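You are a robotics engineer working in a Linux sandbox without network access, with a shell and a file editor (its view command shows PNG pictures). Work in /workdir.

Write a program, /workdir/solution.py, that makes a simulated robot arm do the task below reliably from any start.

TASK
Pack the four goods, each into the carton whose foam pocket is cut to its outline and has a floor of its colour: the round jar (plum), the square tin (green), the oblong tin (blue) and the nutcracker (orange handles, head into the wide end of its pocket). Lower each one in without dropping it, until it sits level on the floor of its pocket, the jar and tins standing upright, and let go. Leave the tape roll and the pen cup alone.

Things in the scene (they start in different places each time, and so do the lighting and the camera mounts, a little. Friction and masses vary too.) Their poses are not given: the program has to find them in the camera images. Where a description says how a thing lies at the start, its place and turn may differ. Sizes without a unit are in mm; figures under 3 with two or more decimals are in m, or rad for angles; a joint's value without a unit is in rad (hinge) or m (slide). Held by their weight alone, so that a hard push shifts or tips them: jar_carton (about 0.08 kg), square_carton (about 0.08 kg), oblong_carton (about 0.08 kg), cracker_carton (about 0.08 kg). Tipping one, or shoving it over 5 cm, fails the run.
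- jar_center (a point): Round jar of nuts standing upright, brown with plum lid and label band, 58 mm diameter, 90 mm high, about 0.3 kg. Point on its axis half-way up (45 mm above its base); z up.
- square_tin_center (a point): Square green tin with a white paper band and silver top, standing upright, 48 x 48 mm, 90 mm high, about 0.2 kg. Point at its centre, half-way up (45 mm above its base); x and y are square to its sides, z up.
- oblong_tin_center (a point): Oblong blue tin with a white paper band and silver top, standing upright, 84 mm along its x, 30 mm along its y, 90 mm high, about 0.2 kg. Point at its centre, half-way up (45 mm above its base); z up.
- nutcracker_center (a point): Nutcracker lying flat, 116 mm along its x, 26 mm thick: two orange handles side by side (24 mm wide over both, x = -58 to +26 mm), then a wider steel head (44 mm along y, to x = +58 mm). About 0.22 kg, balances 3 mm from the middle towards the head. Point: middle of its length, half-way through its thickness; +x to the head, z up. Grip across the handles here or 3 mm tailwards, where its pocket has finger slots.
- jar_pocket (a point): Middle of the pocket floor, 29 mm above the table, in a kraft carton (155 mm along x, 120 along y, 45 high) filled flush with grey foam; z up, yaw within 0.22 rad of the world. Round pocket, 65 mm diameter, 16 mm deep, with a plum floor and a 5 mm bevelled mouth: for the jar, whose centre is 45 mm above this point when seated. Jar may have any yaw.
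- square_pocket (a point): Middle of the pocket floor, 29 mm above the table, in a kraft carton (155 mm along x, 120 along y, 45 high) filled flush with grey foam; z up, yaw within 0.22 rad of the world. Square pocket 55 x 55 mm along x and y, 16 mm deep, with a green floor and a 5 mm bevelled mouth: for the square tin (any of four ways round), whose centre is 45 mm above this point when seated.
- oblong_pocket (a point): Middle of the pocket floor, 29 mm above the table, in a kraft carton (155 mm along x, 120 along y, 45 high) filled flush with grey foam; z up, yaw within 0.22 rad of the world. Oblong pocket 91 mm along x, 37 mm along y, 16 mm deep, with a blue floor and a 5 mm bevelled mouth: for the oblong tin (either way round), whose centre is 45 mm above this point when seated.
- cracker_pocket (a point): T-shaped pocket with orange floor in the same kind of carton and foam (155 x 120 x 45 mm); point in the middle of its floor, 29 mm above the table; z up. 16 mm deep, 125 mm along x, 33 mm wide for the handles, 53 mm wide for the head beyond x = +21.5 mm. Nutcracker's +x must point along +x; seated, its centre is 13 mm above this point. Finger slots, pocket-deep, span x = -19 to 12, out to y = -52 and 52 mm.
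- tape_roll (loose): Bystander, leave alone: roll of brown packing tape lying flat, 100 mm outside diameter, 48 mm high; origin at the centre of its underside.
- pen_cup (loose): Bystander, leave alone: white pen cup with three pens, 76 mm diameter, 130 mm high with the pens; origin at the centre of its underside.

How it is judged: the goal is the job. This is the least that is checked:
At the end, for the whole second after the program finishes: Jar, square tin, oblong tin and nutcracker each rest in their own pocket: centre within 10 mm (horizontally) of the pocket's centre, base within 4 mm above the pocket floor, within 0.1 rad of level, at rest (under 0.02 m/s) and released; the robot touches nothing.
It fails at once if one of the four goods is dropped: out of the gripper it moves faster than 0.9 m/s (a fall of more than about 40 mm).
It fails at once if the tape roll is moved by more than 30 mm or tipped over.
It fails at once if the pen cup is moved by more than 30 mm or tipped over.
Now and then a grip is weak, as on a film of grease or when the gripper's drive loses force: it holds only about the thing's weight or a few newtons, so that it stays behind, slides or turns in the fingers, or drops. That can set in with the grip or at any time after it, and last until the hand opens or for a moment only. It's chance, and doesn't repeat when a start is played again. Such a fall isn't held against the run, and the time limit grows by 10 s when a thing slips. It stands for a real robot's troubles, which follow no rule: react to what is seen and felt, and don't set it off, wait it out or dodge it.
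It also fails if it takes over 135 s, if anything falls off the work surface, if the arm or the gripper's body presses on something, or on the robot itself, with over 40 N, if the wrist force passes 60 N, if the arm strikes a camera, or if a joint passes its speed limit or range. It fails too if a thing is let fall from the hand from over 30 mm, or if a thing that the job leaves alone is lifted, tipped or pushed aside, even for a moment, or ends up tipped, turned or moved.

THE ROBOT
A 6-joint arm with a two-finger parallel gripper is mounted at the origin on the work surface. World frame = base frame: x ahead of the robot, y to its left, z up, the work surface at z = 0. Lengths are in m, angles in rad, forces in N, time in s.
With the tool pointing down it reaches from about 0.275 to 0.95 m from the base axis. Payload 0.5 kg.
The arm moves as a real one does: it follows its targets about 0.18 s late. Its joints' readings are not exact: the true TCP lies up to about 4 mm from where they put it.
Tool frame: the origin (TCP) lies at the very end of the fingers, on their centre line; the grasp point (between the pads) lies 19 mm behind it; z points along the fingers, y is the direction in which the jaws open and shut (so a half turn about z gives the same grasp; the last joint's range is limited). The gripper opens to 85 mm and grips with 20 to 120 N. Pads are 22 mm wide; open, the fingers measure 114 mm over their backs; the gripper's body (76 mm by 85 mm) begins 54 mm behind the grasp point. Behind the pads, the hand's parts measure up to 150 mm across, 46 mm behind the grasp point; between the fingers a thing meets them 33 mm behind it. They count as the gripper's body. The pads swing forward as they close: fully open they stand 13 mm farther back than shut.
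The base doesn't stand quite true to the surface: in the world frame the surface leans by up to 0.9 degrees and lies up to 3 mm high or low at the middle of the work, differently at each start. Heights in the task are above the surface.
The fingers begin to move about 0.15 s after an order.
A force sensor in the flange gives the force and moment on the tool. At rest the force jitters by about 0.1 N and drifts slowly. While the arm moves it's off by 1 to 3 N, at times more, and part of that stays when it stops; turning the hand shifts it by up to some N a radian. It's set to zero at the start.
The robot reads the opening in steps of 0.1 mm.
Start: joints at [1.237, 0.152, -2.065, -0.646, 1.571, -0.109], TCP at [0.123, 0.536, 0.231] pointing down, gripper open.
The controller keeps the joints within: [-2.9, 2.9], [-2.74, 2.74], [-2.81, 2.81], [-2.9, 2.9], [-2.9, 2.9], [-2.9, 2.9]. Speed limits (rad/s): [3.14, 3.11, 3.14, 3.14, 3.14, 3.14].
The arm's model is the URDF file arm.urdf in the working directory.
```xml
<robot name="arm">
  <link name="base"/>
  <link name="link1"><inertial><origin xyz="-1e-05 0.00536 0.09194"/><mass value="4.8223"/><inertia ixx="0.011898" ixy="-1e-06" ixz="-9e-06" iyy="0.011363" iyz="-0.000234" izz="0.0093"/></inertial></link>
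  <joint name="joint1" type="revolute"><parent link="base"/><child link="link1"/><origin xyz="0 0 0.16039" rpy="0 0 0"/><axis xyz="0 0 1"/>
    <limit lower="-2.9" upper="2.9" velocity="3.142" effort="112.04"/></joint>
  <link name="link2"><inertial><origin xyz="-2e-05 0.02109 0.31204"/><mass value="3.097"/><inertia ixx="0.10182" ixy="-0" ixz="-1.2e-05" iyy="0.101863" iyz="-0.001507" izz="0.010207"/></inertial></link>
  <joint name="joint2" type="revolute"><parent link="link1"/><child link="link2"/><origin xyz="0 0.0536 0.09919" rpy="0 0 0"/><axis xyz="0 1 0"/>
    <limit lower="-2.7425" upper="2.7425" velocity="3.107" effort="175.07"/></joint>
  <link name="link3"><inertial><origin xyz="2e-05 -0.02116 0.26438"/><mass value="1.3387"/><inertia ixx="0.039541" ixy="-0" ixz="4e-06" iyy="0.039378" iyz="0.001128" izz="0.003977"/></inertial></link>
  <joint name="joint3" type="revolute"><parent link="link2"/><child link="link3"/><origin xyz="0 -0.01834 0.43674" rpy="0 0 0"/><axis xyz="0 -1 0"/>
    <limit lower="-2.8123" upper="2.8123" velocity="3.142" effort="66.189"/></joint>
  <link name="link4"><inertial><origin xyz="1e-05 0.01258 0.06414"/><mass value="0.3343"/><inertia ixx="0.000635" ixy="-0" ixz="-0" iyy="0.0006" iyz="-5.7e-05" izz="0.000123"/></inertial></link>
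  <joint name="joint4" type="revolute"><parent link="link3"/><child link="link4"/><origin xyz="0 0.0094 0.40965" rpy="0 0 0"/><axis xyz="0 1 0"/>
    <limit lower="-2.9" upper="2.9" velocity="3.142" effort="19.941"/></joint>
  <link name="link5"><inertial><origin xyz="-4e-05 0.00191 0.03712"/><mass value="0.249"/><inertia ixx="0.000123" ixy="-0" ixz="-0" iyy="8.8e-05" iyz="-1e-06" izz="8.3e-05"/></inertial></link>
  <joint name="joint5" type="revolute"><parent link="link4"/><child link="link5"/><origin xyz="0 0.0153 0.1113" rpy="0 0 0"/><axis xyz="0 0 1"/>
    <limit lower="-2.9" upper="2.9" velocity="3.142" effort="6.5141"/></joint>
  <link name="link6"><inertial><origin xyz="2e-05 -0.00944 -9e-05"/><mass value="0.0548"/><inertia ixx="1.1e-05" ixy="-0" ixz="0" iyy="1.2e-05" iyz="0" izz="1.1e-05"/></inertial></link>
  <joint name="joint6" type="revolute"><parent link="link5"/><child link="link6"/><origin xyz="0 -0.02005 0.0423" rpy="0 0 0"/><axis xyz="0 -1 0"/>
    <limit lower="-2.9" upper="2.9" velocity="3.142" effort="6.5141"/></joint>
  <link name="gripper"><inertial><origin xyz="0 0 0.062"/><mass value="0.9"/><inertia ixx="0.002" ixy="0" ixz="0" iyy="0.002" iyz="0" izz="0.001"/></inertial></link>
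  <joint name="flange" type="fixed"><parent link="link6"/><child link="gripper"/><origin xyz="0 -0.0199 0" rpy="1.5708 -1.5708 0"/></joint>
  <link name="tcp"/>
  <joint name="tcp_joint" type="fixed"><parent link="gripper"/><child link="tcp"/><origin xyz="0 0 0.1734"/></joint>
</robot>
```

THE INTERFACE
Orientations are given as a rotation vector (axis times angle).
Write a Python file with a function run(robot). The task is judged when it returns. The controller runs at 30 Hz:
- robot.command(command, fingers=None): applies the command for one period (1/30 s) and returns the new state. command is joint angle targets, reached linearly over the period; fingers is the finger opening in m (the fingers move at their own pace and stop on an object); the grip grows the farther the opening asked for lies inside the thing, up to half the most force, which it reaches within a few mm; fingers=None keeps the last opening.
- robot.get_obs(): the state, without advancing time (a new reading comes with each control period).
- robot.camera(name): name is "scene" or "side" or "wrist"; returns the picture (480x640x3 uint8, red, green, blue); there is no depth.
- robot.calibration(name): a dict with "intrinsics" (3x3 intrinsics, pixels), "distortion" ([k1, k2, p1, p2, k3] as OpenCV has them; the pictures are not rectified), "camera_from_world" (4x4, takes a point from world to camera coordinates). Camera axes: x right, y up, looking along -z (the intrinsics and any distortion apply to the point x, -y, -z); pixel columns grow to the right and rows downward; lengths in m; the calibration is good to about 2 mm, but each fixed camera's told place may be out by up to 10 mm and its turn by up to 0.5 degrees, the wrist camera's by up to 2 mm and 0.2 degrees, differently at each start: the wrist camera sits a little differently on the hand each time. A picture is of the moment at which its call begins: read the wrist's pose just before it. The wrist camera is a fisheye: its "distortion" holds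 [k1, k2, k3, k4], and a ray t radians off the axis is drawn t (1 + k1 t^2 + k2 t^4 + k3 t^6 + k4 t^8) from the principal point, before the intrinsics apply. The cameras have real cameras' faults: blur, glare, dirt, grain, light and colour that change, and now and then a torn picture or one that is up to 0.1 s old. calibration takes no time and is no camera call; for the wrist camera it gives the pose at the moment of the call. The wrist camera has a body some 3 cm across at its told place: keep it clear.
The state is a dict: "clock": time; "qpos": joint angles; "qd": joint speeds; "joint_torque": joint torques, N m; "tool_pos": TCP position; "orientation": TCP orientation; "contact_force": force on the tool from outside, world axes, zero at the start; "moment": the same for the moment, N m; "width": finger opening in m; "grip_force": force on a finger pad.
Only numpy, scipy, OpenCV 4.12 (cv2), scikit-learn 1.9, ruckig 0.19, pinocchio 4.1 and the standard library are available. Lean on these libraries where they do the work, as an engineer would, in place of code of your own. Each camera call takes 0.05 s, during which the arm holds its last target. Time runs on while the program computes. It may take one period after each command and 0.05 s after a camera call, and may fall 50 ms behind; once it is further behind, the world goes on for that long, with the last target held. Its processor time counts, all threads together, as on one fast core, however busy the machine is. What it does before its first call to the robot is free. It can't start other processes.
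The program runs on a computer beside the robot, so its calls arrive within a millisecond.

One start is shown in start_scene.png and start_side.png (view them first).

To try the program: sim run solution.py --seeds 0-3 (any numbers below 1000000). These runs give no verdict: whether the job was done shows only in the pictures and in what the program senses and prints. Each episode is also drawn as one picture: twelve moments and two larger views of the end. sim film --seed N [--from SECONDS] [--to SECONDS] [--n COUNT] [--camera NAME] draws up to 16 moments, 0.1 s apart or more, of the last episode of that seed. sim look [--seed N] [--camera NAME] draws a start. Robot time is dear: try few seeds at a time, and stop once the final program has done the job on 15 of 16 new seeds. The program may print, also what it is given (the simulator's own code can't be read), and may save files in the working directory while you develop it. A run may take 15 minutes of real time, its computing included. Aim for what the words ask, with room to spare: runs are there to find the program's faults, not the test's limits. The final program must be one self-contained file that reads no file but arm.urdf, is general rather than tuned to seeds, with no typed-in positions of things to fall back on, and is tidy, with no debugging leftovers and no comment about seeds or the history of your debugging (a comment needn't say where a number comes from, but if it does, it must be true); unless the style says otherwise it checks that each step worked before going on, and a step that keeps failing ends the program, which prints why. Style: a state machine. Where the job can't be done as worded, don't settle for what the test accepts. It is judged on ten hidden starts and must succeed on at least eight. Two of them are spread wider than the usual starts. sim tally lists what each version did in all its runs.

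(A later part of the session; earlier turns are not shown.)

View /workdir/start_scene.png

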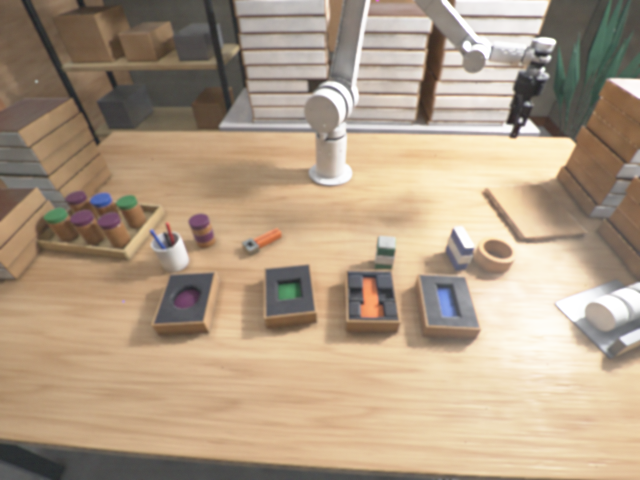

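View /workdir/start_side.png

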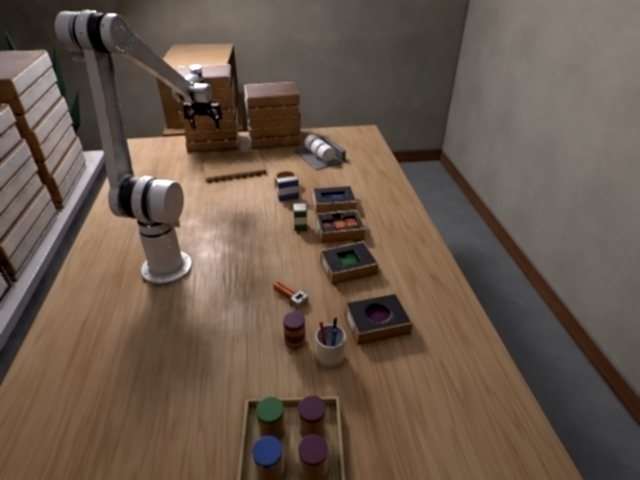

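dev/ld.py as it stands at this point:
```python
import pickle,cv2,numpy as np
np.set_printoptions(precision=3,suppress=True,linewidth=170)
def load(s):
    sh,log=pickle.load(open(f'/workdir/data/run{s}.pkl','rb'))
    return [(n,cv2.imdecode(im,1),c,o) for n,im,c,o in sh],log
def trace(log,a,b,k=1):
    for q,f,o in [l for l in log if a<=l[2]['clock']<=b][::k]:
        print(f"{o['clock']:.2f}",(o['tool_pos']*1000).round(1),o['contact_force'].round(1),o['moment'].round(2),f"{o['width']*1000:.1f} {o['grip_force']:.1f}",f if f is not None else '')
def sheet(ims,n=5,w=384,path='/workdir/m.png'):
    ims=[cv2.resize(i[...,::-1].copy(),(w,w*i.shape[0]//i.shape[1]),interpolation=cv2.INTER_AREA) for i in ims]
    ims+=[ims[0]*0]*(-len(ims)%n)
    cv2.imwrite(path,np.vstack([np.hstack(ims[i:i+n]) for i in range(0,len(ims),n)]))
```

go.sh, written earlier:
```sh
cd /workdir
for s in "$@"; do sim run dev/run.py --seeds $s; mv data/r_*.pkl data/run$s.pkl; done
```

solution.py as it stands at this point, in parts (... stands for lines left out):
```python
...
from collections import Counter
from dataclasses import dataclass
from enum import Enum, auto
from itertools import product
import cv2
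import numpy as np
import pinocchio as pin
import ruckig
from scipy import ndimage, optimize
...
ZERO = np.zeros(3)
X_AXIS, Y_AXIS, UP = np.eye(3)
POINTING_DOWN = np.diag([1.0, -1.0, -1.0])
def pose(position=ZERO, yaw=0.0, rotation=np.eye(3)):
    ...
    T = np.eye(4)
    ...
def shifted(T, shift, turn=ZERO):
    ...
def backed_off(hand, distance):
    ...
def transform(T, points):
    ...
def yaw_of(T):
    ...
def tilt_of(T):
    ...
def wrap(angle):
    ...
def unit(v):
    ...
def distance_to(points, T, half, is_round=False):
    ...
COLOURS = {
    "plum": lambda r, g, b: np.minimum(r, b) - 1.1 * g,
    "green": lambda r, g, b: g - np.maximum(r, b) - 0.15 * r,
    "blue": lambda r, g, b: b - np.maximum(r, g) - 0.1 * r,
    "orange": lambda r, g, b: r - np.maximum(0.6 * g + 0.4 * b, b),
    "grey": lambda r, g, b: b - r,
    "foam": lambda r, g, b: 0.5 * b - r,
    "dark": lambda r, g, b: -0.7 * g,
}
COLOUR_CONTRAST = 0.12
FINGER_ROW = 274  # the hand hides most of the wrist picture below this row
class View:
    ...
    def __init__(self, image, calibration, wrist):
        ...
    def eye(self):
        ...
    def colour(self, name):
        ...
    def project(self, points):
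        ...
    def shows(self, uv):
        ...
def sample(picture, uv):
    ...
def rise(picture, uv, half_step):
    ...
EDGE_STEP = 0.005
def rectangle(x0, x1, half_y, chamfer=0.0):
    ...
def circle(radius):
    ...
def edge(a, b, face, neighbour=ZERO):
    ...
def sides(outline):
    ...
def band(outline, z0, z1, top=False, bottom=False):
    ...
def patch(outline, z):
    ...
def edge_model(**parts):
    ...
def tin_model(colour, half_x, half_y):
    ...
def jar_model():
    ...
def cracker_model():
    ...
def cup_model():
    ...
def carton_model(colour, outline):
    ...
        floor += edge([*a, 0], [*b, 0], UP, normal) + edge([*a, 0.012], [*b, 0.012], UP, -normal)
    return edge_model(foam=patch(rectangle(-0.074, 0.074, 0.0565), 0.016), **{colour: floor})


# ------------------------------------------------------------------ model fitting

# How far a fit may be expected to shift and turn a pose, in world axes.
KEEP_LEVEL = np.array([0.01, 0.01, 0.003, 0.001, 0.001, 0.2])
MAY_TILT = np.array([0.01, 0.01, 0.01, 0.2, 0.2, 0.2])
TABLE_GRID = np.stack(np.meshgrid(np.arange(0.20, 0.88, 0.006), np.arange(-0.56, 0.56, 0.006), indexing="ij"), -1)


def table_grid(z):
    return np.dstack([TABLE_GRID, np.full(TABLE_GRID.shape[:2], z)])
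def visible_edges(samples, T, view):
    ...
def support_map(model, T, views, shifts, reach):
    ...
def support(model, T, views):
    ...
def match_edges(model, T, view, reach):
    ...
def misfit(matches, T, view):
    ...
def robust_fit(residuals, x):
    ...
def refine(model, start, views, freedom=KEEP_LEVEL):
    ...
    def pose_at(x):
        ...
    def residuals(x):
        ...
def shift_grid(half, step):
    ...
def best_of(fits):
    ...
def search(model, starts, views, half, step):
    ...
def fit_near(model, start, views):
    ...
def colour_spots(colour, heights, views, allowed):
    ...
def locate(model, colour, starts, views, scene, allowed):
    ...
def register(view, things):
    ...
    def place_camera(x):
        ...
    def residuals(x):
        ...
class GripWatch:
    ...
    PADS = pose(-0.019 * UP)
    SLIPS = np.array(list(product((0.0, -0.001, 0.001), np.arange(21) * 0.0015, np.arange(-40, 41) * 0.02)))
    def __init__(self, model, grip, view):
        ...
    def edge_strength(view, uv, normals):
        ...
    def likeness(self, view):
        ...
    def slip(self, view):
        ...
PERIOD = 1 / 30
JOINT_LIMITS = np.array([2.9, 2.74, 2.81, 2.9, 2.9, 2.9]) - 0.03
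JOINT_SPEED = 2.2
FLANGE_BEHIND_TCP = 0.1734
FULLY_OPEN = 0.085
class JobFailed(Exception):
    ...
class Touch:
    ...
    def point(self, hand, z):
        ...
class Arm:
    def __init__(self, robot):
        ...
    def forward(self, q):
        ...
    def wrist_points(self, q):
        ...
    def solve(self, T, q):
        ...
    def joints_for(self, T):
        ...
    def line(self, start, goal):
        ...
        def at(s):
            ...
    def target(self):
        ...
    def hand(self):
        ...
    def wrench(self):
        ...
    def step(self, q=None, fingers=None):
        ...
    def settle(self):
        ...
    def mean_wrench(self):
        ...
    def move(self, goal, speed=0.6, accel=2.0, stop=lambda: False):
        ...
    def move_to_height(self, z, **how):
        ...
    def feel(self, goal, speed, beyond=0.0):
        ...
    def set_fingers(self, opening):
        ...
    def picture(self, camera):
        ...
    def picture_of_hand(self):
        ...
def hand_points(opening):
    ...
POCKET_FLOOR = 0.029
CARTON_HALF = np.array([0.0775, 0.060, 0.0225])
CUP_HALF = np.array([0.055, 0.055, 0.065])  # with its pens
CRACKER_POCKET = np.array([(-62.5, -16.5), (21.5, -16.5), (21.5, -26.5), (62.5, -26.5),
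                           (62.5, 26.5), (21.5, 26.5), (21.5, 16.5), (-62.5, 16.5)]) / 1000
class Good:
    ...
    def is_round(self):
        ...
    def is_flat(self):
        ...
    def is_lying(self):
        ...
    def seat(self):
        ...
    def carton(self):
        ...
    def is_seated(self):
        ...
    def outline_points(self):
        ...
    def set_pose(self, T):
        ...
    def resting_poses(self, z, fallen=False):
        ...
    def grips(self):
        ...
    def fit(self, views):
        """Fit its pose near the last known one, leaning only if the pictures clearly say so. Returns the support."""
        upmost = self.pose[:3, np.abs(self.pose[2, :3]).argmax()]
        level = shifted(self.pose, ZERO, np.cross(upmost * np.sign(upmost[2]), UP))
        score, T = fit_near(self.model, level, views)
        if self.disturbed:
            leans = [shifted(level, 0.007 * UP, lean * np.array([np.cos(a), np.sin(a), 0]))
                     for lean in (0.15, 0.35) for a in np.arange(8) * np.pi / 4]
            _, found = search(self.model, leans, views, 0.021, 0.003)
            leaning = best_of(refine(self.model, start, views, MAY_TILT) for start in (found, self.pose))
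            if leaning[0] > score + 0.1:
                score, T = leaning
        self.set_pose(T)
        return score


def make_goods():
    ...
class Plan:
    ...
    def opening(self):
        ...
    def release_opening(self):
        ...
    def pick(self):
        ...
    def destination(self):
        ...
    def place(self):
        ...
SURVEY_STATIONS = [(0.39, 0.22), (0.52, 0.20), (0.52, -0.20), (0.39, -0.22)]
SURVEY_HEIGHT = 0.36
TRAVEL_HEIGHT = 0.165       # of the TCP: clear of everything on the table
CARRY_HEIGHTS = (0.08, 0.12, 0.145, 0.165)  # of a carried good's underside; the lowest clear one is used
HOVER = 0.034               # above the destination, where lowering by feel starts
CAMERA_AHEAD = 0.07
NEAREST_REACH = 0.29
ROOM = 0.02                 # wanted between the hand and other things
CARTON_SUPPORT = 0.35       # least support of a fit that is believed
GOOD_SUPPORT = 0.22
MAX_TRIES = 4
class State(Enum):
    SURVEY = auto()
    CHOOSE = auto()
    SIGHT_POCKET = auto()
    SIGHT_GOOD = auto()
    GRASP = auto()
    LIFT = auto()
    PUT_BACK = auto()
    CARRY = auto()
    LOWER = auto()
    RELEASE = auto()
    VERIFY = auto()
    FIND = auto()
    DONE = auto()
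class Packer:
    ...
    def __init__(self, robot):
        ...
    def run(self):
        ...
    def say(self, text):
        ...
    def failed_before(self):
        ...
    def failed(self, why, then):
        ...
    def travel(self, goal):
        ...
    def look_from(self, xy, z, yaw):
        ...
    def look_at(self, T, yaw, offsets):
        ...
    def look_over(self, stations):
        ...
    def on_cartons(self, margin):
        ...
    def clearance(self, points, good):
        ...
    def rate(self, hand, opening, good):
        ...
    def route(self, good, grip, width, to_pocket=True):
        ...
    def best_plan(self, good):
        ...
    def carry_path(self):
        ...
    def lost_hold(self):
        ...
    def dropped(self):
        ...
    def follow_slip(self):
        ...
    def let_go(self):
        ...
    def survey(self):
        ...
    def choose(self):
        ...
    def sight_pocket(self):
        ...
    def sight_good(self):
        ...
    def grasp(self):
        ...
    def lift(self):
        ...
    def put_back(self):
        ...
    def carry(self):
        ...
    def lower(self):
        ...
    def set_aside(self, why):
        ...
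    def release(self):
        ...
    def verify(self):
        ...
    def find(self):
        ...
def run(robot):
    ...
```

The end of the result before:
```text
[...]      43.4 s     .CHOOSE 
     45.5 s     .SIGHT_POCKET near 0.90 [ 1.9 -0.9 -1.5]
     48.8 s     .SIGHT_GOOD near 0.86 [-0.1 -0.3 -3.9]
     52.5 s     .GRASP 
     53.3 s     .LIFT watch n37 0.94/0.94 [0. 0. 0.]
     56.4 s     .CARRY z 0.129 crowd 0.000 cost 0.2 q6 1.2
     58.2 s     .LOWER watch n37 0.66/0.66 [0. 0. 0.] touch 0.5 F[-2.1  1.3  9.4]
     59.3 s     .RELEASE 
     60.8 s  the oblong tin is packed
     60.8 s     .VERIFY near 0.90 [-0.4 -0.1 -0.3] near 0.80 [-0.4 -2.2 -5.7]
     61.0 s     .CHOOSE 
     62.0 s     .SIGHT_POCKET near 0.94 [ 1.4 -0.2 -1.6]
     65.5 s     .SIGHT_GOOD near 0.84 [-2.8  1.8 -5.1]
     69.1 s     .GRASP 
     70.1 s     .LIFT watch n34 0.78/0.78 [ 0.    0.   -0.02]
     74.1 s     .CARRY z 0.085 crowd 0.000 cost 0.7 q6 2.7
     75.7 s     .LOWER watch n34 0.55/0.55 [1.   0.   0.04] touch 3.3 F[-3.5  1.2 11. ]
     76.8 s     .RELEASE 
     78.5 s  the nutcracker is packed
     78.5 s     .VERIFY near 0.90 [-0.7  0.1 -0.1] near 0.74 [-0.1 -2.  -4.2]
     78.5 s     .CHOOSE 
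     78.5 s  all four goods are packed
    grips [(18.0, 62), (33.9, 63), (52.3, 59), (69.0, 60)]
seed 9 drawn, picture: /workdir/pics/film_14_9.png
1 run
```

```bash
cd /workdir/dev; python - <<'E'
from ld import *
sh,log=load(24); 
for q,f,o in log:
    if 17.5<o['clock']<24.5 and abs(o['grip_force']-63)>4: print(o['clock'],o['grip_force'],o['width'],o['tool_pos'])
ims=[cv2.resize(x[1][130:370,200:440],(480,480),interpolation=cv2.INTER_CUBIC) for x in sh if x[3]['grip_force']>5]
print([round(x[3]['clock'],1) for x in sh if x[3]['grip_force']>5])
sheet(ims,5,380)
E
```

View /workdir/m.png

View /workdir/pics/film_13_24.png

```text
18.975 23.96416336297989 0.047702 [0.486 0.029 0.1  ]
19.0083 18.435868620872498 0.047824 [0.486 0.029 0.106]
19.0417 70.45700669288635 0.047092 [0.486 0.029 0.112]
19.075 70.02926588058472 0.047092 [0.487 0.029 0.117]
19.1083 70.02898335456848 0.047092 [0.487 0.029 0.121]
19.1417 70.03002405166626 0.047092 [0.487 0.029 0.124]
19.175 70.03131866455078 0.047092 [0.487 0.029 0.126]
19.2083 70.03331780433655 0.047092 [0.487 0.029 0.127]
19.2417 70.03502368927002 0.047092 [0.487 0.029 0.128]
19.275 70.03668308258057 0.047092 [0.487 0.029 0.128]
19.3083 70.04165768623352 0.047092 [0.487 0.03  0.128]
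19.3417 70.04225492477417 0.047092 [0.487 0.031 0.128]
19.375 70.04076361656189 0.047092 [0.488 0.032 0.129]
19.4083 70.0381064414978 0.047092 [0.489 0.034 0.13 ]
19.4417 70.03665089607239 0.047092 [0.491 0.037 0.131]
19.475 70.03662586212158 0.047092 [0.494 0.04  0.131]
19.5083 70.03750205039978 0.047092 [0.497 0.045 0.131]
19.5417 70.03900051116943 0.047092 [0.5   0.05  0.132]
19.575 70.04739046096802 0.047092 [0.503 0.056 0.132]
19.6083 70.05664229393005 0.047092 [0.507 0.062 0.132]
19.6417 70.06617665290833 0.047092 [0.512 0.07  0.132]
19.675 70.07556080818176 0.047092 [0.517 0.078 0.132]
19.7083 70.08410096168518 0.047092 [0.522 0.087 0.132]
19.7417 70.09175419807434 0.047092 [0.528 0.097 0.132]
19.775 70.09927868843079 0.047092 [0.535 0.107 0.132]
19.8083 70.10583400726318 0.047092 [0.541 0.118 0.132]
19.8417 70.11085867881775 0.047092 [0.548 0.129 0.132]
19.875 70.11467814445496 0.047092 [0.554 0.14  0.132]
19.9083 70.11781811714172 0.047092 [0.561 0.151 0.133]
19.9417 70.12035012245178 0.047092 [0.568 0.163 0.133]
19.975 70.1215660572052 0.047092 [0.574 0.174 0.133]
20.0083 70.12219905853271 0.047092 [0.581 0.185 0.133]
20.0417 70.12267112731934 0.047092 [0.587 0.196 0.133]
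20.075 70.12254595756531 0.047092 [0.593 0.206 0.133]
20.1083 70.12279272079468 0.047092 [0.599 0.216 0.133]
20.1417 70.12301445007324 0.047092 [0.604 0.225 0.133]
20.175 70.12300729751587 0.047092 [0.609 0.233 0.133]
20.2083 70.12318968772888 0.047092 [0.613 0.241 0.133]
20.2417 70.12325763702393 0.047092 [0.617 0.247 0.133]
20.275 70.12365818023682 0.047092 [0.62  0.253 0.133]
20.3083 70.12333989143372 0.047092 [0.623 0.258 0.133]
20.3417 70.12347936630249 0.047092 [0.625 0.263 0.133]
20.375 70.12335062026978 0.047092 [0.627 0.266 0.133]
20.4083 70.12316107749939 0.047092 [0.629 0.269 0.133]
20.4417 70.12256383895874 0.047092 [0.63  0.27  0.133]
20.475 70.12243509292603 0.047092 [0.63  0.272 0.133]
20.5083 70.12218475341797 0.047092 [0.631 0.272 0.132]
20.5417 70.12011051177979 0.047092 [0.631 0.273 0.132]
20.575 70.11870861053467 0.047092 [0.631 0.273 0.131]
20.6083 70.11850476264954 0.047092 [0.631 0.273 0.13 ]
20.6417 70.1230788230896 0.047092 [0.631 0.273 0.128]
20.675 70.12075781822205 0.047092 [0.631 0.274 0.127]
20.7083 70.12137651443481 0.047092 [0.632 0.274 0.125]
20.7417 70.12370824813843 0.047092 [0.632 0.274 0.123]
20.775 70.12547135353088 0.047092 [0.632 0.274 0.121]
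20.8083 70.12680172920227 0.047092 [0.632 0.274 0.119]
20.8417 70.1266872882843 0.047092 [0.632 0.274 0.118]
20.875 70.12619018554688 0.047092 [0.632 0.274 0.117]
20.9083 70.1254677772522 0.047092 [0.633 0.274 0.116]
20.9417 70.12429118156433 0.047092 [0.633 0.274 0.116]
20.975 70.12356162071228 0.047092 [0.633 0.275 0.116]
21.1583 70.12203097343445 0.047092 [0.633 0.275 0.117]
21.1917 70.12284278869629 0.047092 [0.633 0.275 0.117]
21.225 70.12271404266357 0.047092 [0.633 0.275 0.116]
21.2583 70.12308597564697 0.047092 [0.633 0.275 0.116]
21.2917 70.12334704399109 0.047092 [0.632 0.275 0.116]
21.325 70.12228488922119 0.047092 [0.632 0.275 0.116]
21.3583 70.12150526046753 0.047092 [0.632 0.275 0.116]
21.3917 70.12119770050049 0.047092 [0.632 0.275 0.115]
21.425 70.12115836143494 0.047092 [0.632 0.275 0.115]
21.4583 70.12085795402527 0.047092 [0.632 0.275 0.114]
21.4917 70.12184500694275 0.047092 [0.632 0.275 0.113]
21.525 70.12224197387695 0.047092 [0.632 0.275 0.112]
21.5583 70.12279272079468 0.047092 [0.632 0.275 0.11 ]
21.5917 70.12303233146667 0.047092 [0.632 0.274 0.109]
21.625 70.12355446815491 0.047092 [0.632 0.274 0.108]
21.6583 70.12296438217163 0.047092 [0.632 0.274 0.107]
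21.6917 70.12329339981079 0.047092 [0.632 0.274 0.105]
21.725 70.12436270713806 0.047092 [0.632 0.274 0.104]
21.7583 70.12359380722046 0.047092 [0.632 0.274 0.103]
21.7917 70.12327551841736 0.047092 [0.632 0.274 0.102]
21.825 71.39460325241089 0.047092 [0.632 0.274 0.101]
21.8583 72.04994201660156 0.047092 [0.632 0.275 0.101]
21.8917 72.06131100654602 0.047092 [0.633 0.275 0.101]
21.925 72.01132535934448 0.047092 [0.633 0.275 0.101]
21.9583 72.00601816177368 0.047092 [0.633 0.275 0.101]
21.9917 72.00614333152771 0.047092 [0.633 0.275 0.101]
22.175 72.00615406036377 0.047092 [0.633 0.275 0.101]
22.2083 72.00623273849487 0.047092 [0.633 0.275 0.101]
22.2417 72.00552463531494 0.047092 [0.633 0.275 0.101]
22.275 72.00555682182312 0.047092 [0.633 0.275 0.101]
22.3083 71.79565072059631 0.047092 [0.633 0.275 0.101]
22.3417 71.08129620552063 0.047092 [0.633 0.275 0.101]
22.375 70.55890560150146 0.047092 [0.632 0.275 0.101]
22.4083 70.25707125663757 0.047092 [0.631 0.274 0.101]
22.4417 70.16931653022766 0.047092 [0.63  0.274 0.102]
22.475 70.17679452896118 0.047092 [0.63  0.274 0.103]
22.5083 70.18070697784424 0.047092 [0.63  0.274 0.104]
22.5417 70.18160104751587 0.047092 [0.63  0.274 0.105]
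22.575 70.18446564674377 0.047092 [0.63  0.274 0.107]
22.6083 70.19006967544556 0.047092 [0.63  0.274 0.108]
22.6417 70.19149661064148 0.047092 [0.631 0.274 0.109]
22.675 70.19307732582092 0.047092 [0.631 0.274 0.11 ]
22.7083 70.19222617149353 0.047092 [0.631 0.274 0.11 ]
22.7417 70.1947295665741 0.047092 [0.631 0.274 0.111]
22.775 70.19213318824768 0.047092 [0.631 0.274 0.111]
22.8083 70.19275188446045 0.047092 [0.631 0.274 0.111]
22.8417 70.1931631565094 0.047092 [0.63  0.274 0.111]
23.025 70.19300937652588 0.047092 [0.631 0.272 0.111]
23.0583 70.19309163093567 0.047092 [0.631 0.272 0.111]
23.0917 70.19297361373901 0.047092 [0.631 0.272 0.111]
23.125 70.19293785095215 0.047092 [0.631 0.272 0.111]
23.1583 70.19296646118164 0.047092 [0.631 0.272 0.111]
23.1917 70.19236207008362 0.047092 [0.631 0.272 0.111]
23.225 70.19311308860779 0.047092 [0.631 0.271 0.111]
23.2583 70.19261240959167 0.047092 [0.631 0.271 0.111]
23.2917 70.19240140914917 0.047092 [0.631 0.271 0.111]
23.325 70.19573092460632 0.047092 [0.631 0.271 0.111]
23.3583 70.18903970718384 0.047092 [0.631 0.271 0.111]
23.3917 70.19779086112976 0.047092 [0.631 0.271 0.111]
23.425 70.19816279411316 0.047092 [0.632 0.271 0.11 ]
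23.4583 70.19729375839233 0.047092 [0.632 0.271 0.109]
23.4917 70.19824147224426 0.047092 [0.632 0.271 0.108]
23.525 70.19920349121094 0.047092 [0.631 0.271 0.106]
23.5583 70.20031571388245 0.047092 [0.631 0.271 0.104]
23.5917 70.2006447315216 0.047092 [0.631 0.271 0.102]
23.625 70.2008843421936 0.047092 [0.631 0.271 0.1  ]
23.6583 70.20072340965271 0.047092 [0.631 0.271 0.099]
23.6917 70.20042657852173 0.047092 [0.631 0.271 0.097]
23.725 70.20046591758728 0.047092 [0.631 0.271 0.096]
23.7583 70.20025849342346 0.047092 [0.631 0.271 0.095]
23.7917 70.19996166229248 0.047092 [0.631 0.271 0.094]
23.825 70.19988298416138 0.047092 [0.631 0.271 0.092]
23.8583 70.19982933998108 0.047092 [0.631 0.271 0.091]
23.8917 70.20022630691528 0.047092 [0.631 0.271 0.09 ]
23.925 70.2005124092102 0.047092 [0.631 0.271 0.089]
23.9583 70.20106315612793 0.047092 [0.631 0.271 0.088]
23.9917 71.37617468833923 0.047092 [0.631 0.271 0.088]
24.025 71.53139591217041 0.047092 [0.632 0.271 0.088]
24.0583 71.49922370910645 0.047092 [0.632 0.271 0.088]
24.0917 71.51566743850708 0.047092 [0.632 0.271 0.088]
24.125 71.51610732078552 0.047092 [0.632 0.271 0.088]
24.1583 71.51651859283447 0.047092 [0.632 0.271 0.088]
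24.1917 71.51648998260498 0.047092 [0.632 0.271 0.088]
24.225 71.51567459106445 0.047092 [0.632 0.271 0.088]
24.2583 71.51585340499878 0.047092 [0.632 0.271 0.088]
24.2917 71.51614308357239 0.047092 [0.632 0.271 0.088]
24.325 0.0 0.048556 [0.632 0.271 0.087]
24.3583 0.33850173465907574 0.052948 [0.632 0.271 0.087]
24.3917 0.0 0.057828 [0.632 0.271 0.087]
24.425 0.0 0.062586 [0.632 0.271 0.087]
24.4583 0.0 0.063806 [0.631 0.271 0.087]
24.4917 0.0 0.063928 [0.631 0.271 0.087]
[17.5, 18.4, 21.0, 22.0, 22.9, 35.3, 36.2, 38.7, 51.3, 52.1, 55.2, 67.8, 68.8, 71.8]
```

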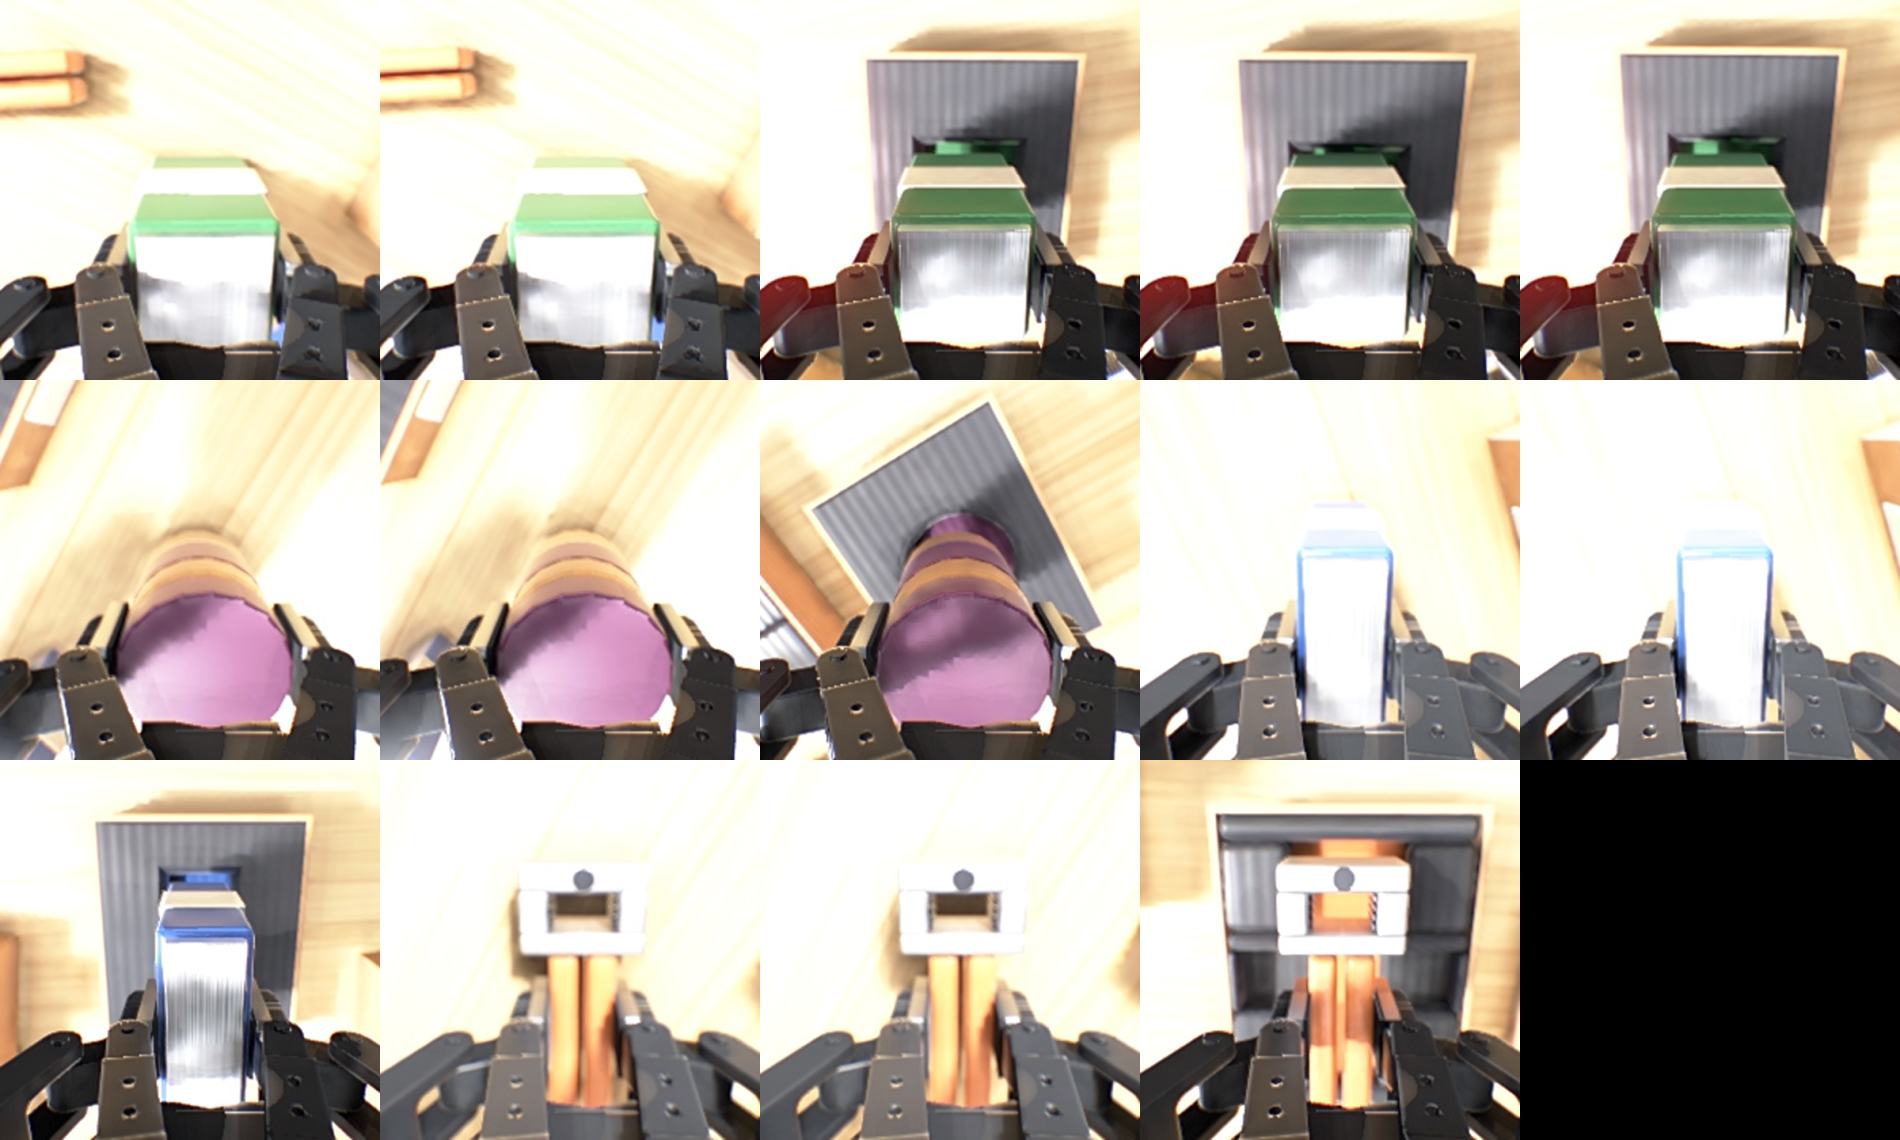

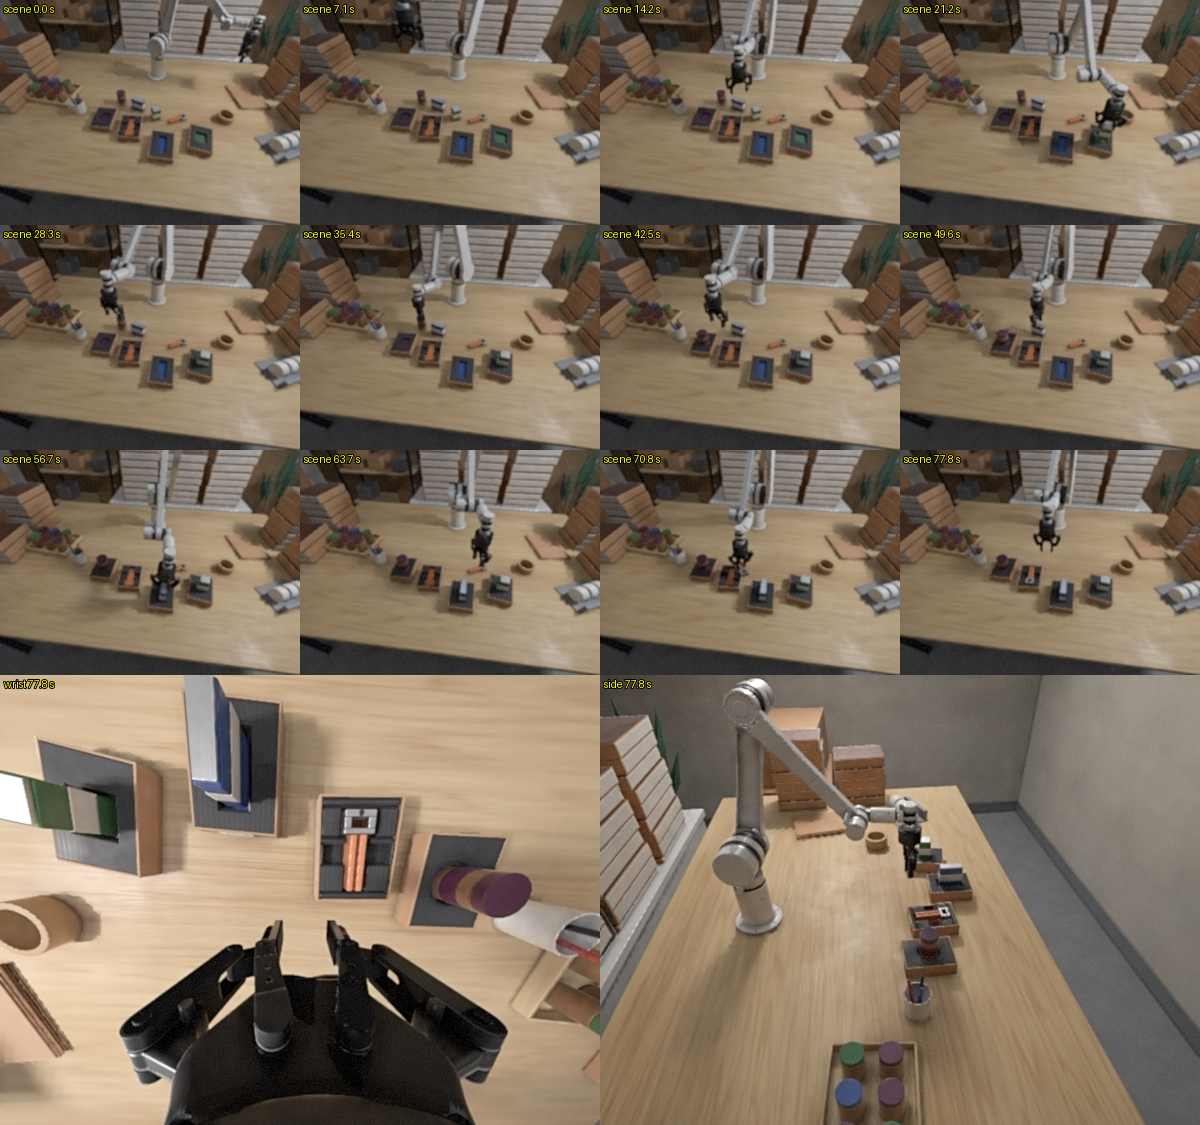

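```bash
cd /workdir; python - <<'E'
s=open('solution.py').read()
s=s.replace("KEEP_LEVEL = np.array([0.01, 0.01, 0.003, 0.001, 0.001, 0.2])","KEEP_LEVEL = np.array([0.01, 0.01, 0.003, 0.0, 0.0, 0.2])")
s=s.replace('''        upmost = self.pose[:3, np.abs(self.pose[2, :3]).argmax()]
        level = shifted(self.pose, ZERO, np.cross(upmost * np.sign(upmost[2]), UP))
''','''        upmost = self.pose[:3, np.abs(self.pose[2, :3]).argmax()]
        axis = np.cross(upmost * np.sign(upmost[2]), UP)
        level = shifted(self.pose, ZERO, unit(axis) * np.arcsin(np.linalg.norm(axis)))
''')
open('solution.py','w').write(s)
E
cat > dev/slipper.py <<'E'

_lower=Packer.lower
_done=set()
def lower(self):
    g=self.plan.good; arm=self.arm
    if g not in _done:
        _done.add(g)
        w=arm.obs['width']; o=w-0.002; 
        for i in range(150):
            o+=0.00012 if arm.obs['grip_force']>25 else 0.00004
            arm.step(fingers=o)
            if arm.obs['grip_force']<1.8: break
        print('loosened',i,o-w,arm.obs['grip_force'])
        arm.set_fingers(0.0)
    return _lower(self)
Packer.lower=lower
E
cat solution.py dev/slipper.py dev/rec.py > dev/run.py; bash dev/go.sh 5 | grep -v loc\ 
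```

```text
seed 5: stopped at 22.97 s: the program stopped with an error, or used up its computing time (22.97 s, 3.42 s of it while the program computed)
  peaks (forces smoothed over 0.04 s; joint_speed as a share of its limit): {'wrist_N': 15.68, 'joint_speed': 0.62}
  printed:
    Traceback (most recent call last):
      File "/workdir/dev/run.py", line 1243, in run
        try: _run(p)
             ~~~~^^^
      File "/workdir/dev/run.py", line 1166, in run
        Packer(robot).run()
        ~~~~~~~~~~~~~~~~~^^
      File "/workdir/dev/run.py", line 797, in run
        self.state = getattr(self, self.state.name.lower())()
                     ~~~~~~~~~~~~~~~~~~~~~~~~~~~~~~~~~~~~~~^^
      File "/workdir/dev/run.py", line 1192, in g
        r=f(self); self.say(f"   .{name} {' '.join(NOTES)}"); NOTES.clear(); return r
      File "/workdir/dev/run.py", line 1183, in lower
        return _lower(self)
      File "/workdir/dev/run.py", line 1080, in lower
        if self.follow_slip():
           ~~~~~~~~~~~~~~~~^^
      File "/workdir/dev/run.py", line 930, in follow_slip
        self.watch = GripWatch(self.plan.good.model, self.plan.grip, view)
                     ~~~~~~~~~^^^^^^^^^^^^^^^^^^^^^^^^^^^^^^^^^^^^^^^^^^^^
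      File "/workdir/dev/run.py", line 400, in __init__
        strength = self.edge_strength(view, uv[:, None] + offsets[:, None] * normals[:, None], normals[:, None])
      File "/workdir/dev/run.py", line 408, in edge_strength
        return np.linalg.norm(rise(view.rgb, uv, 0.75 * normals), axis=-1)
                              ~~~~^^^^^^^^^^^^^^^^^^^^^^^^^^^^^^
      File "/workdir/dev/run.py", line 136, in rise
        return sample(picture, uv + half_step) - sample(picture, uv - half_step)
               ~~~~~~^^^^^^^^^^^^^^^^^^^^^^^^^
      File "/workdir/dev/run.py", line 132, in sample
        return cv2.remap(picture, uv.astype(np.float32), None, cv2.INTER_LINEAR, borderMode=cv2.BORDER_REPLICATE)
               ~~~~~~~~~^^^^^^^^^^^^^^^^^^^^^^^^^^^^^^^^^^^^^^^^^^^^^^^^^^^^^^^^^^^^^^^^^^^^^^^^^^^^^^^^^^^^^^^^^
    cv2.error: OpenCV(4.12.0) /io/opencv/modules/imgproc/src/imgwarp.cpp:1703: error: (-215:Assertion failed) !_map1.empty() in function 'remap'
    
      5.7 s     .SURVEY 
      9.3 s     .CHOOSE 
     10.8 s     .SIGHT_POCKET near 0.92 [ 0.5 -0.8 -1.9]
     13.8 s     .SIGHT_GOOD near 0.73 [ 1.3 -0.8 -1.4]
     17.5 s     .GRASP 
     18.4 s     .LIFT watch n34 0.97/0.97 [0. 0. 0.]
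     21.5 s     .CARRY z 0.169 crowd 0.000 cost 0.1 q6 1.2
    loosened 27 0.001040000000000041 0.0
    grips [(17.4, 37)]
seed 5 drawn, picture: /workdir/pics/film_15_5.png
1 run
```

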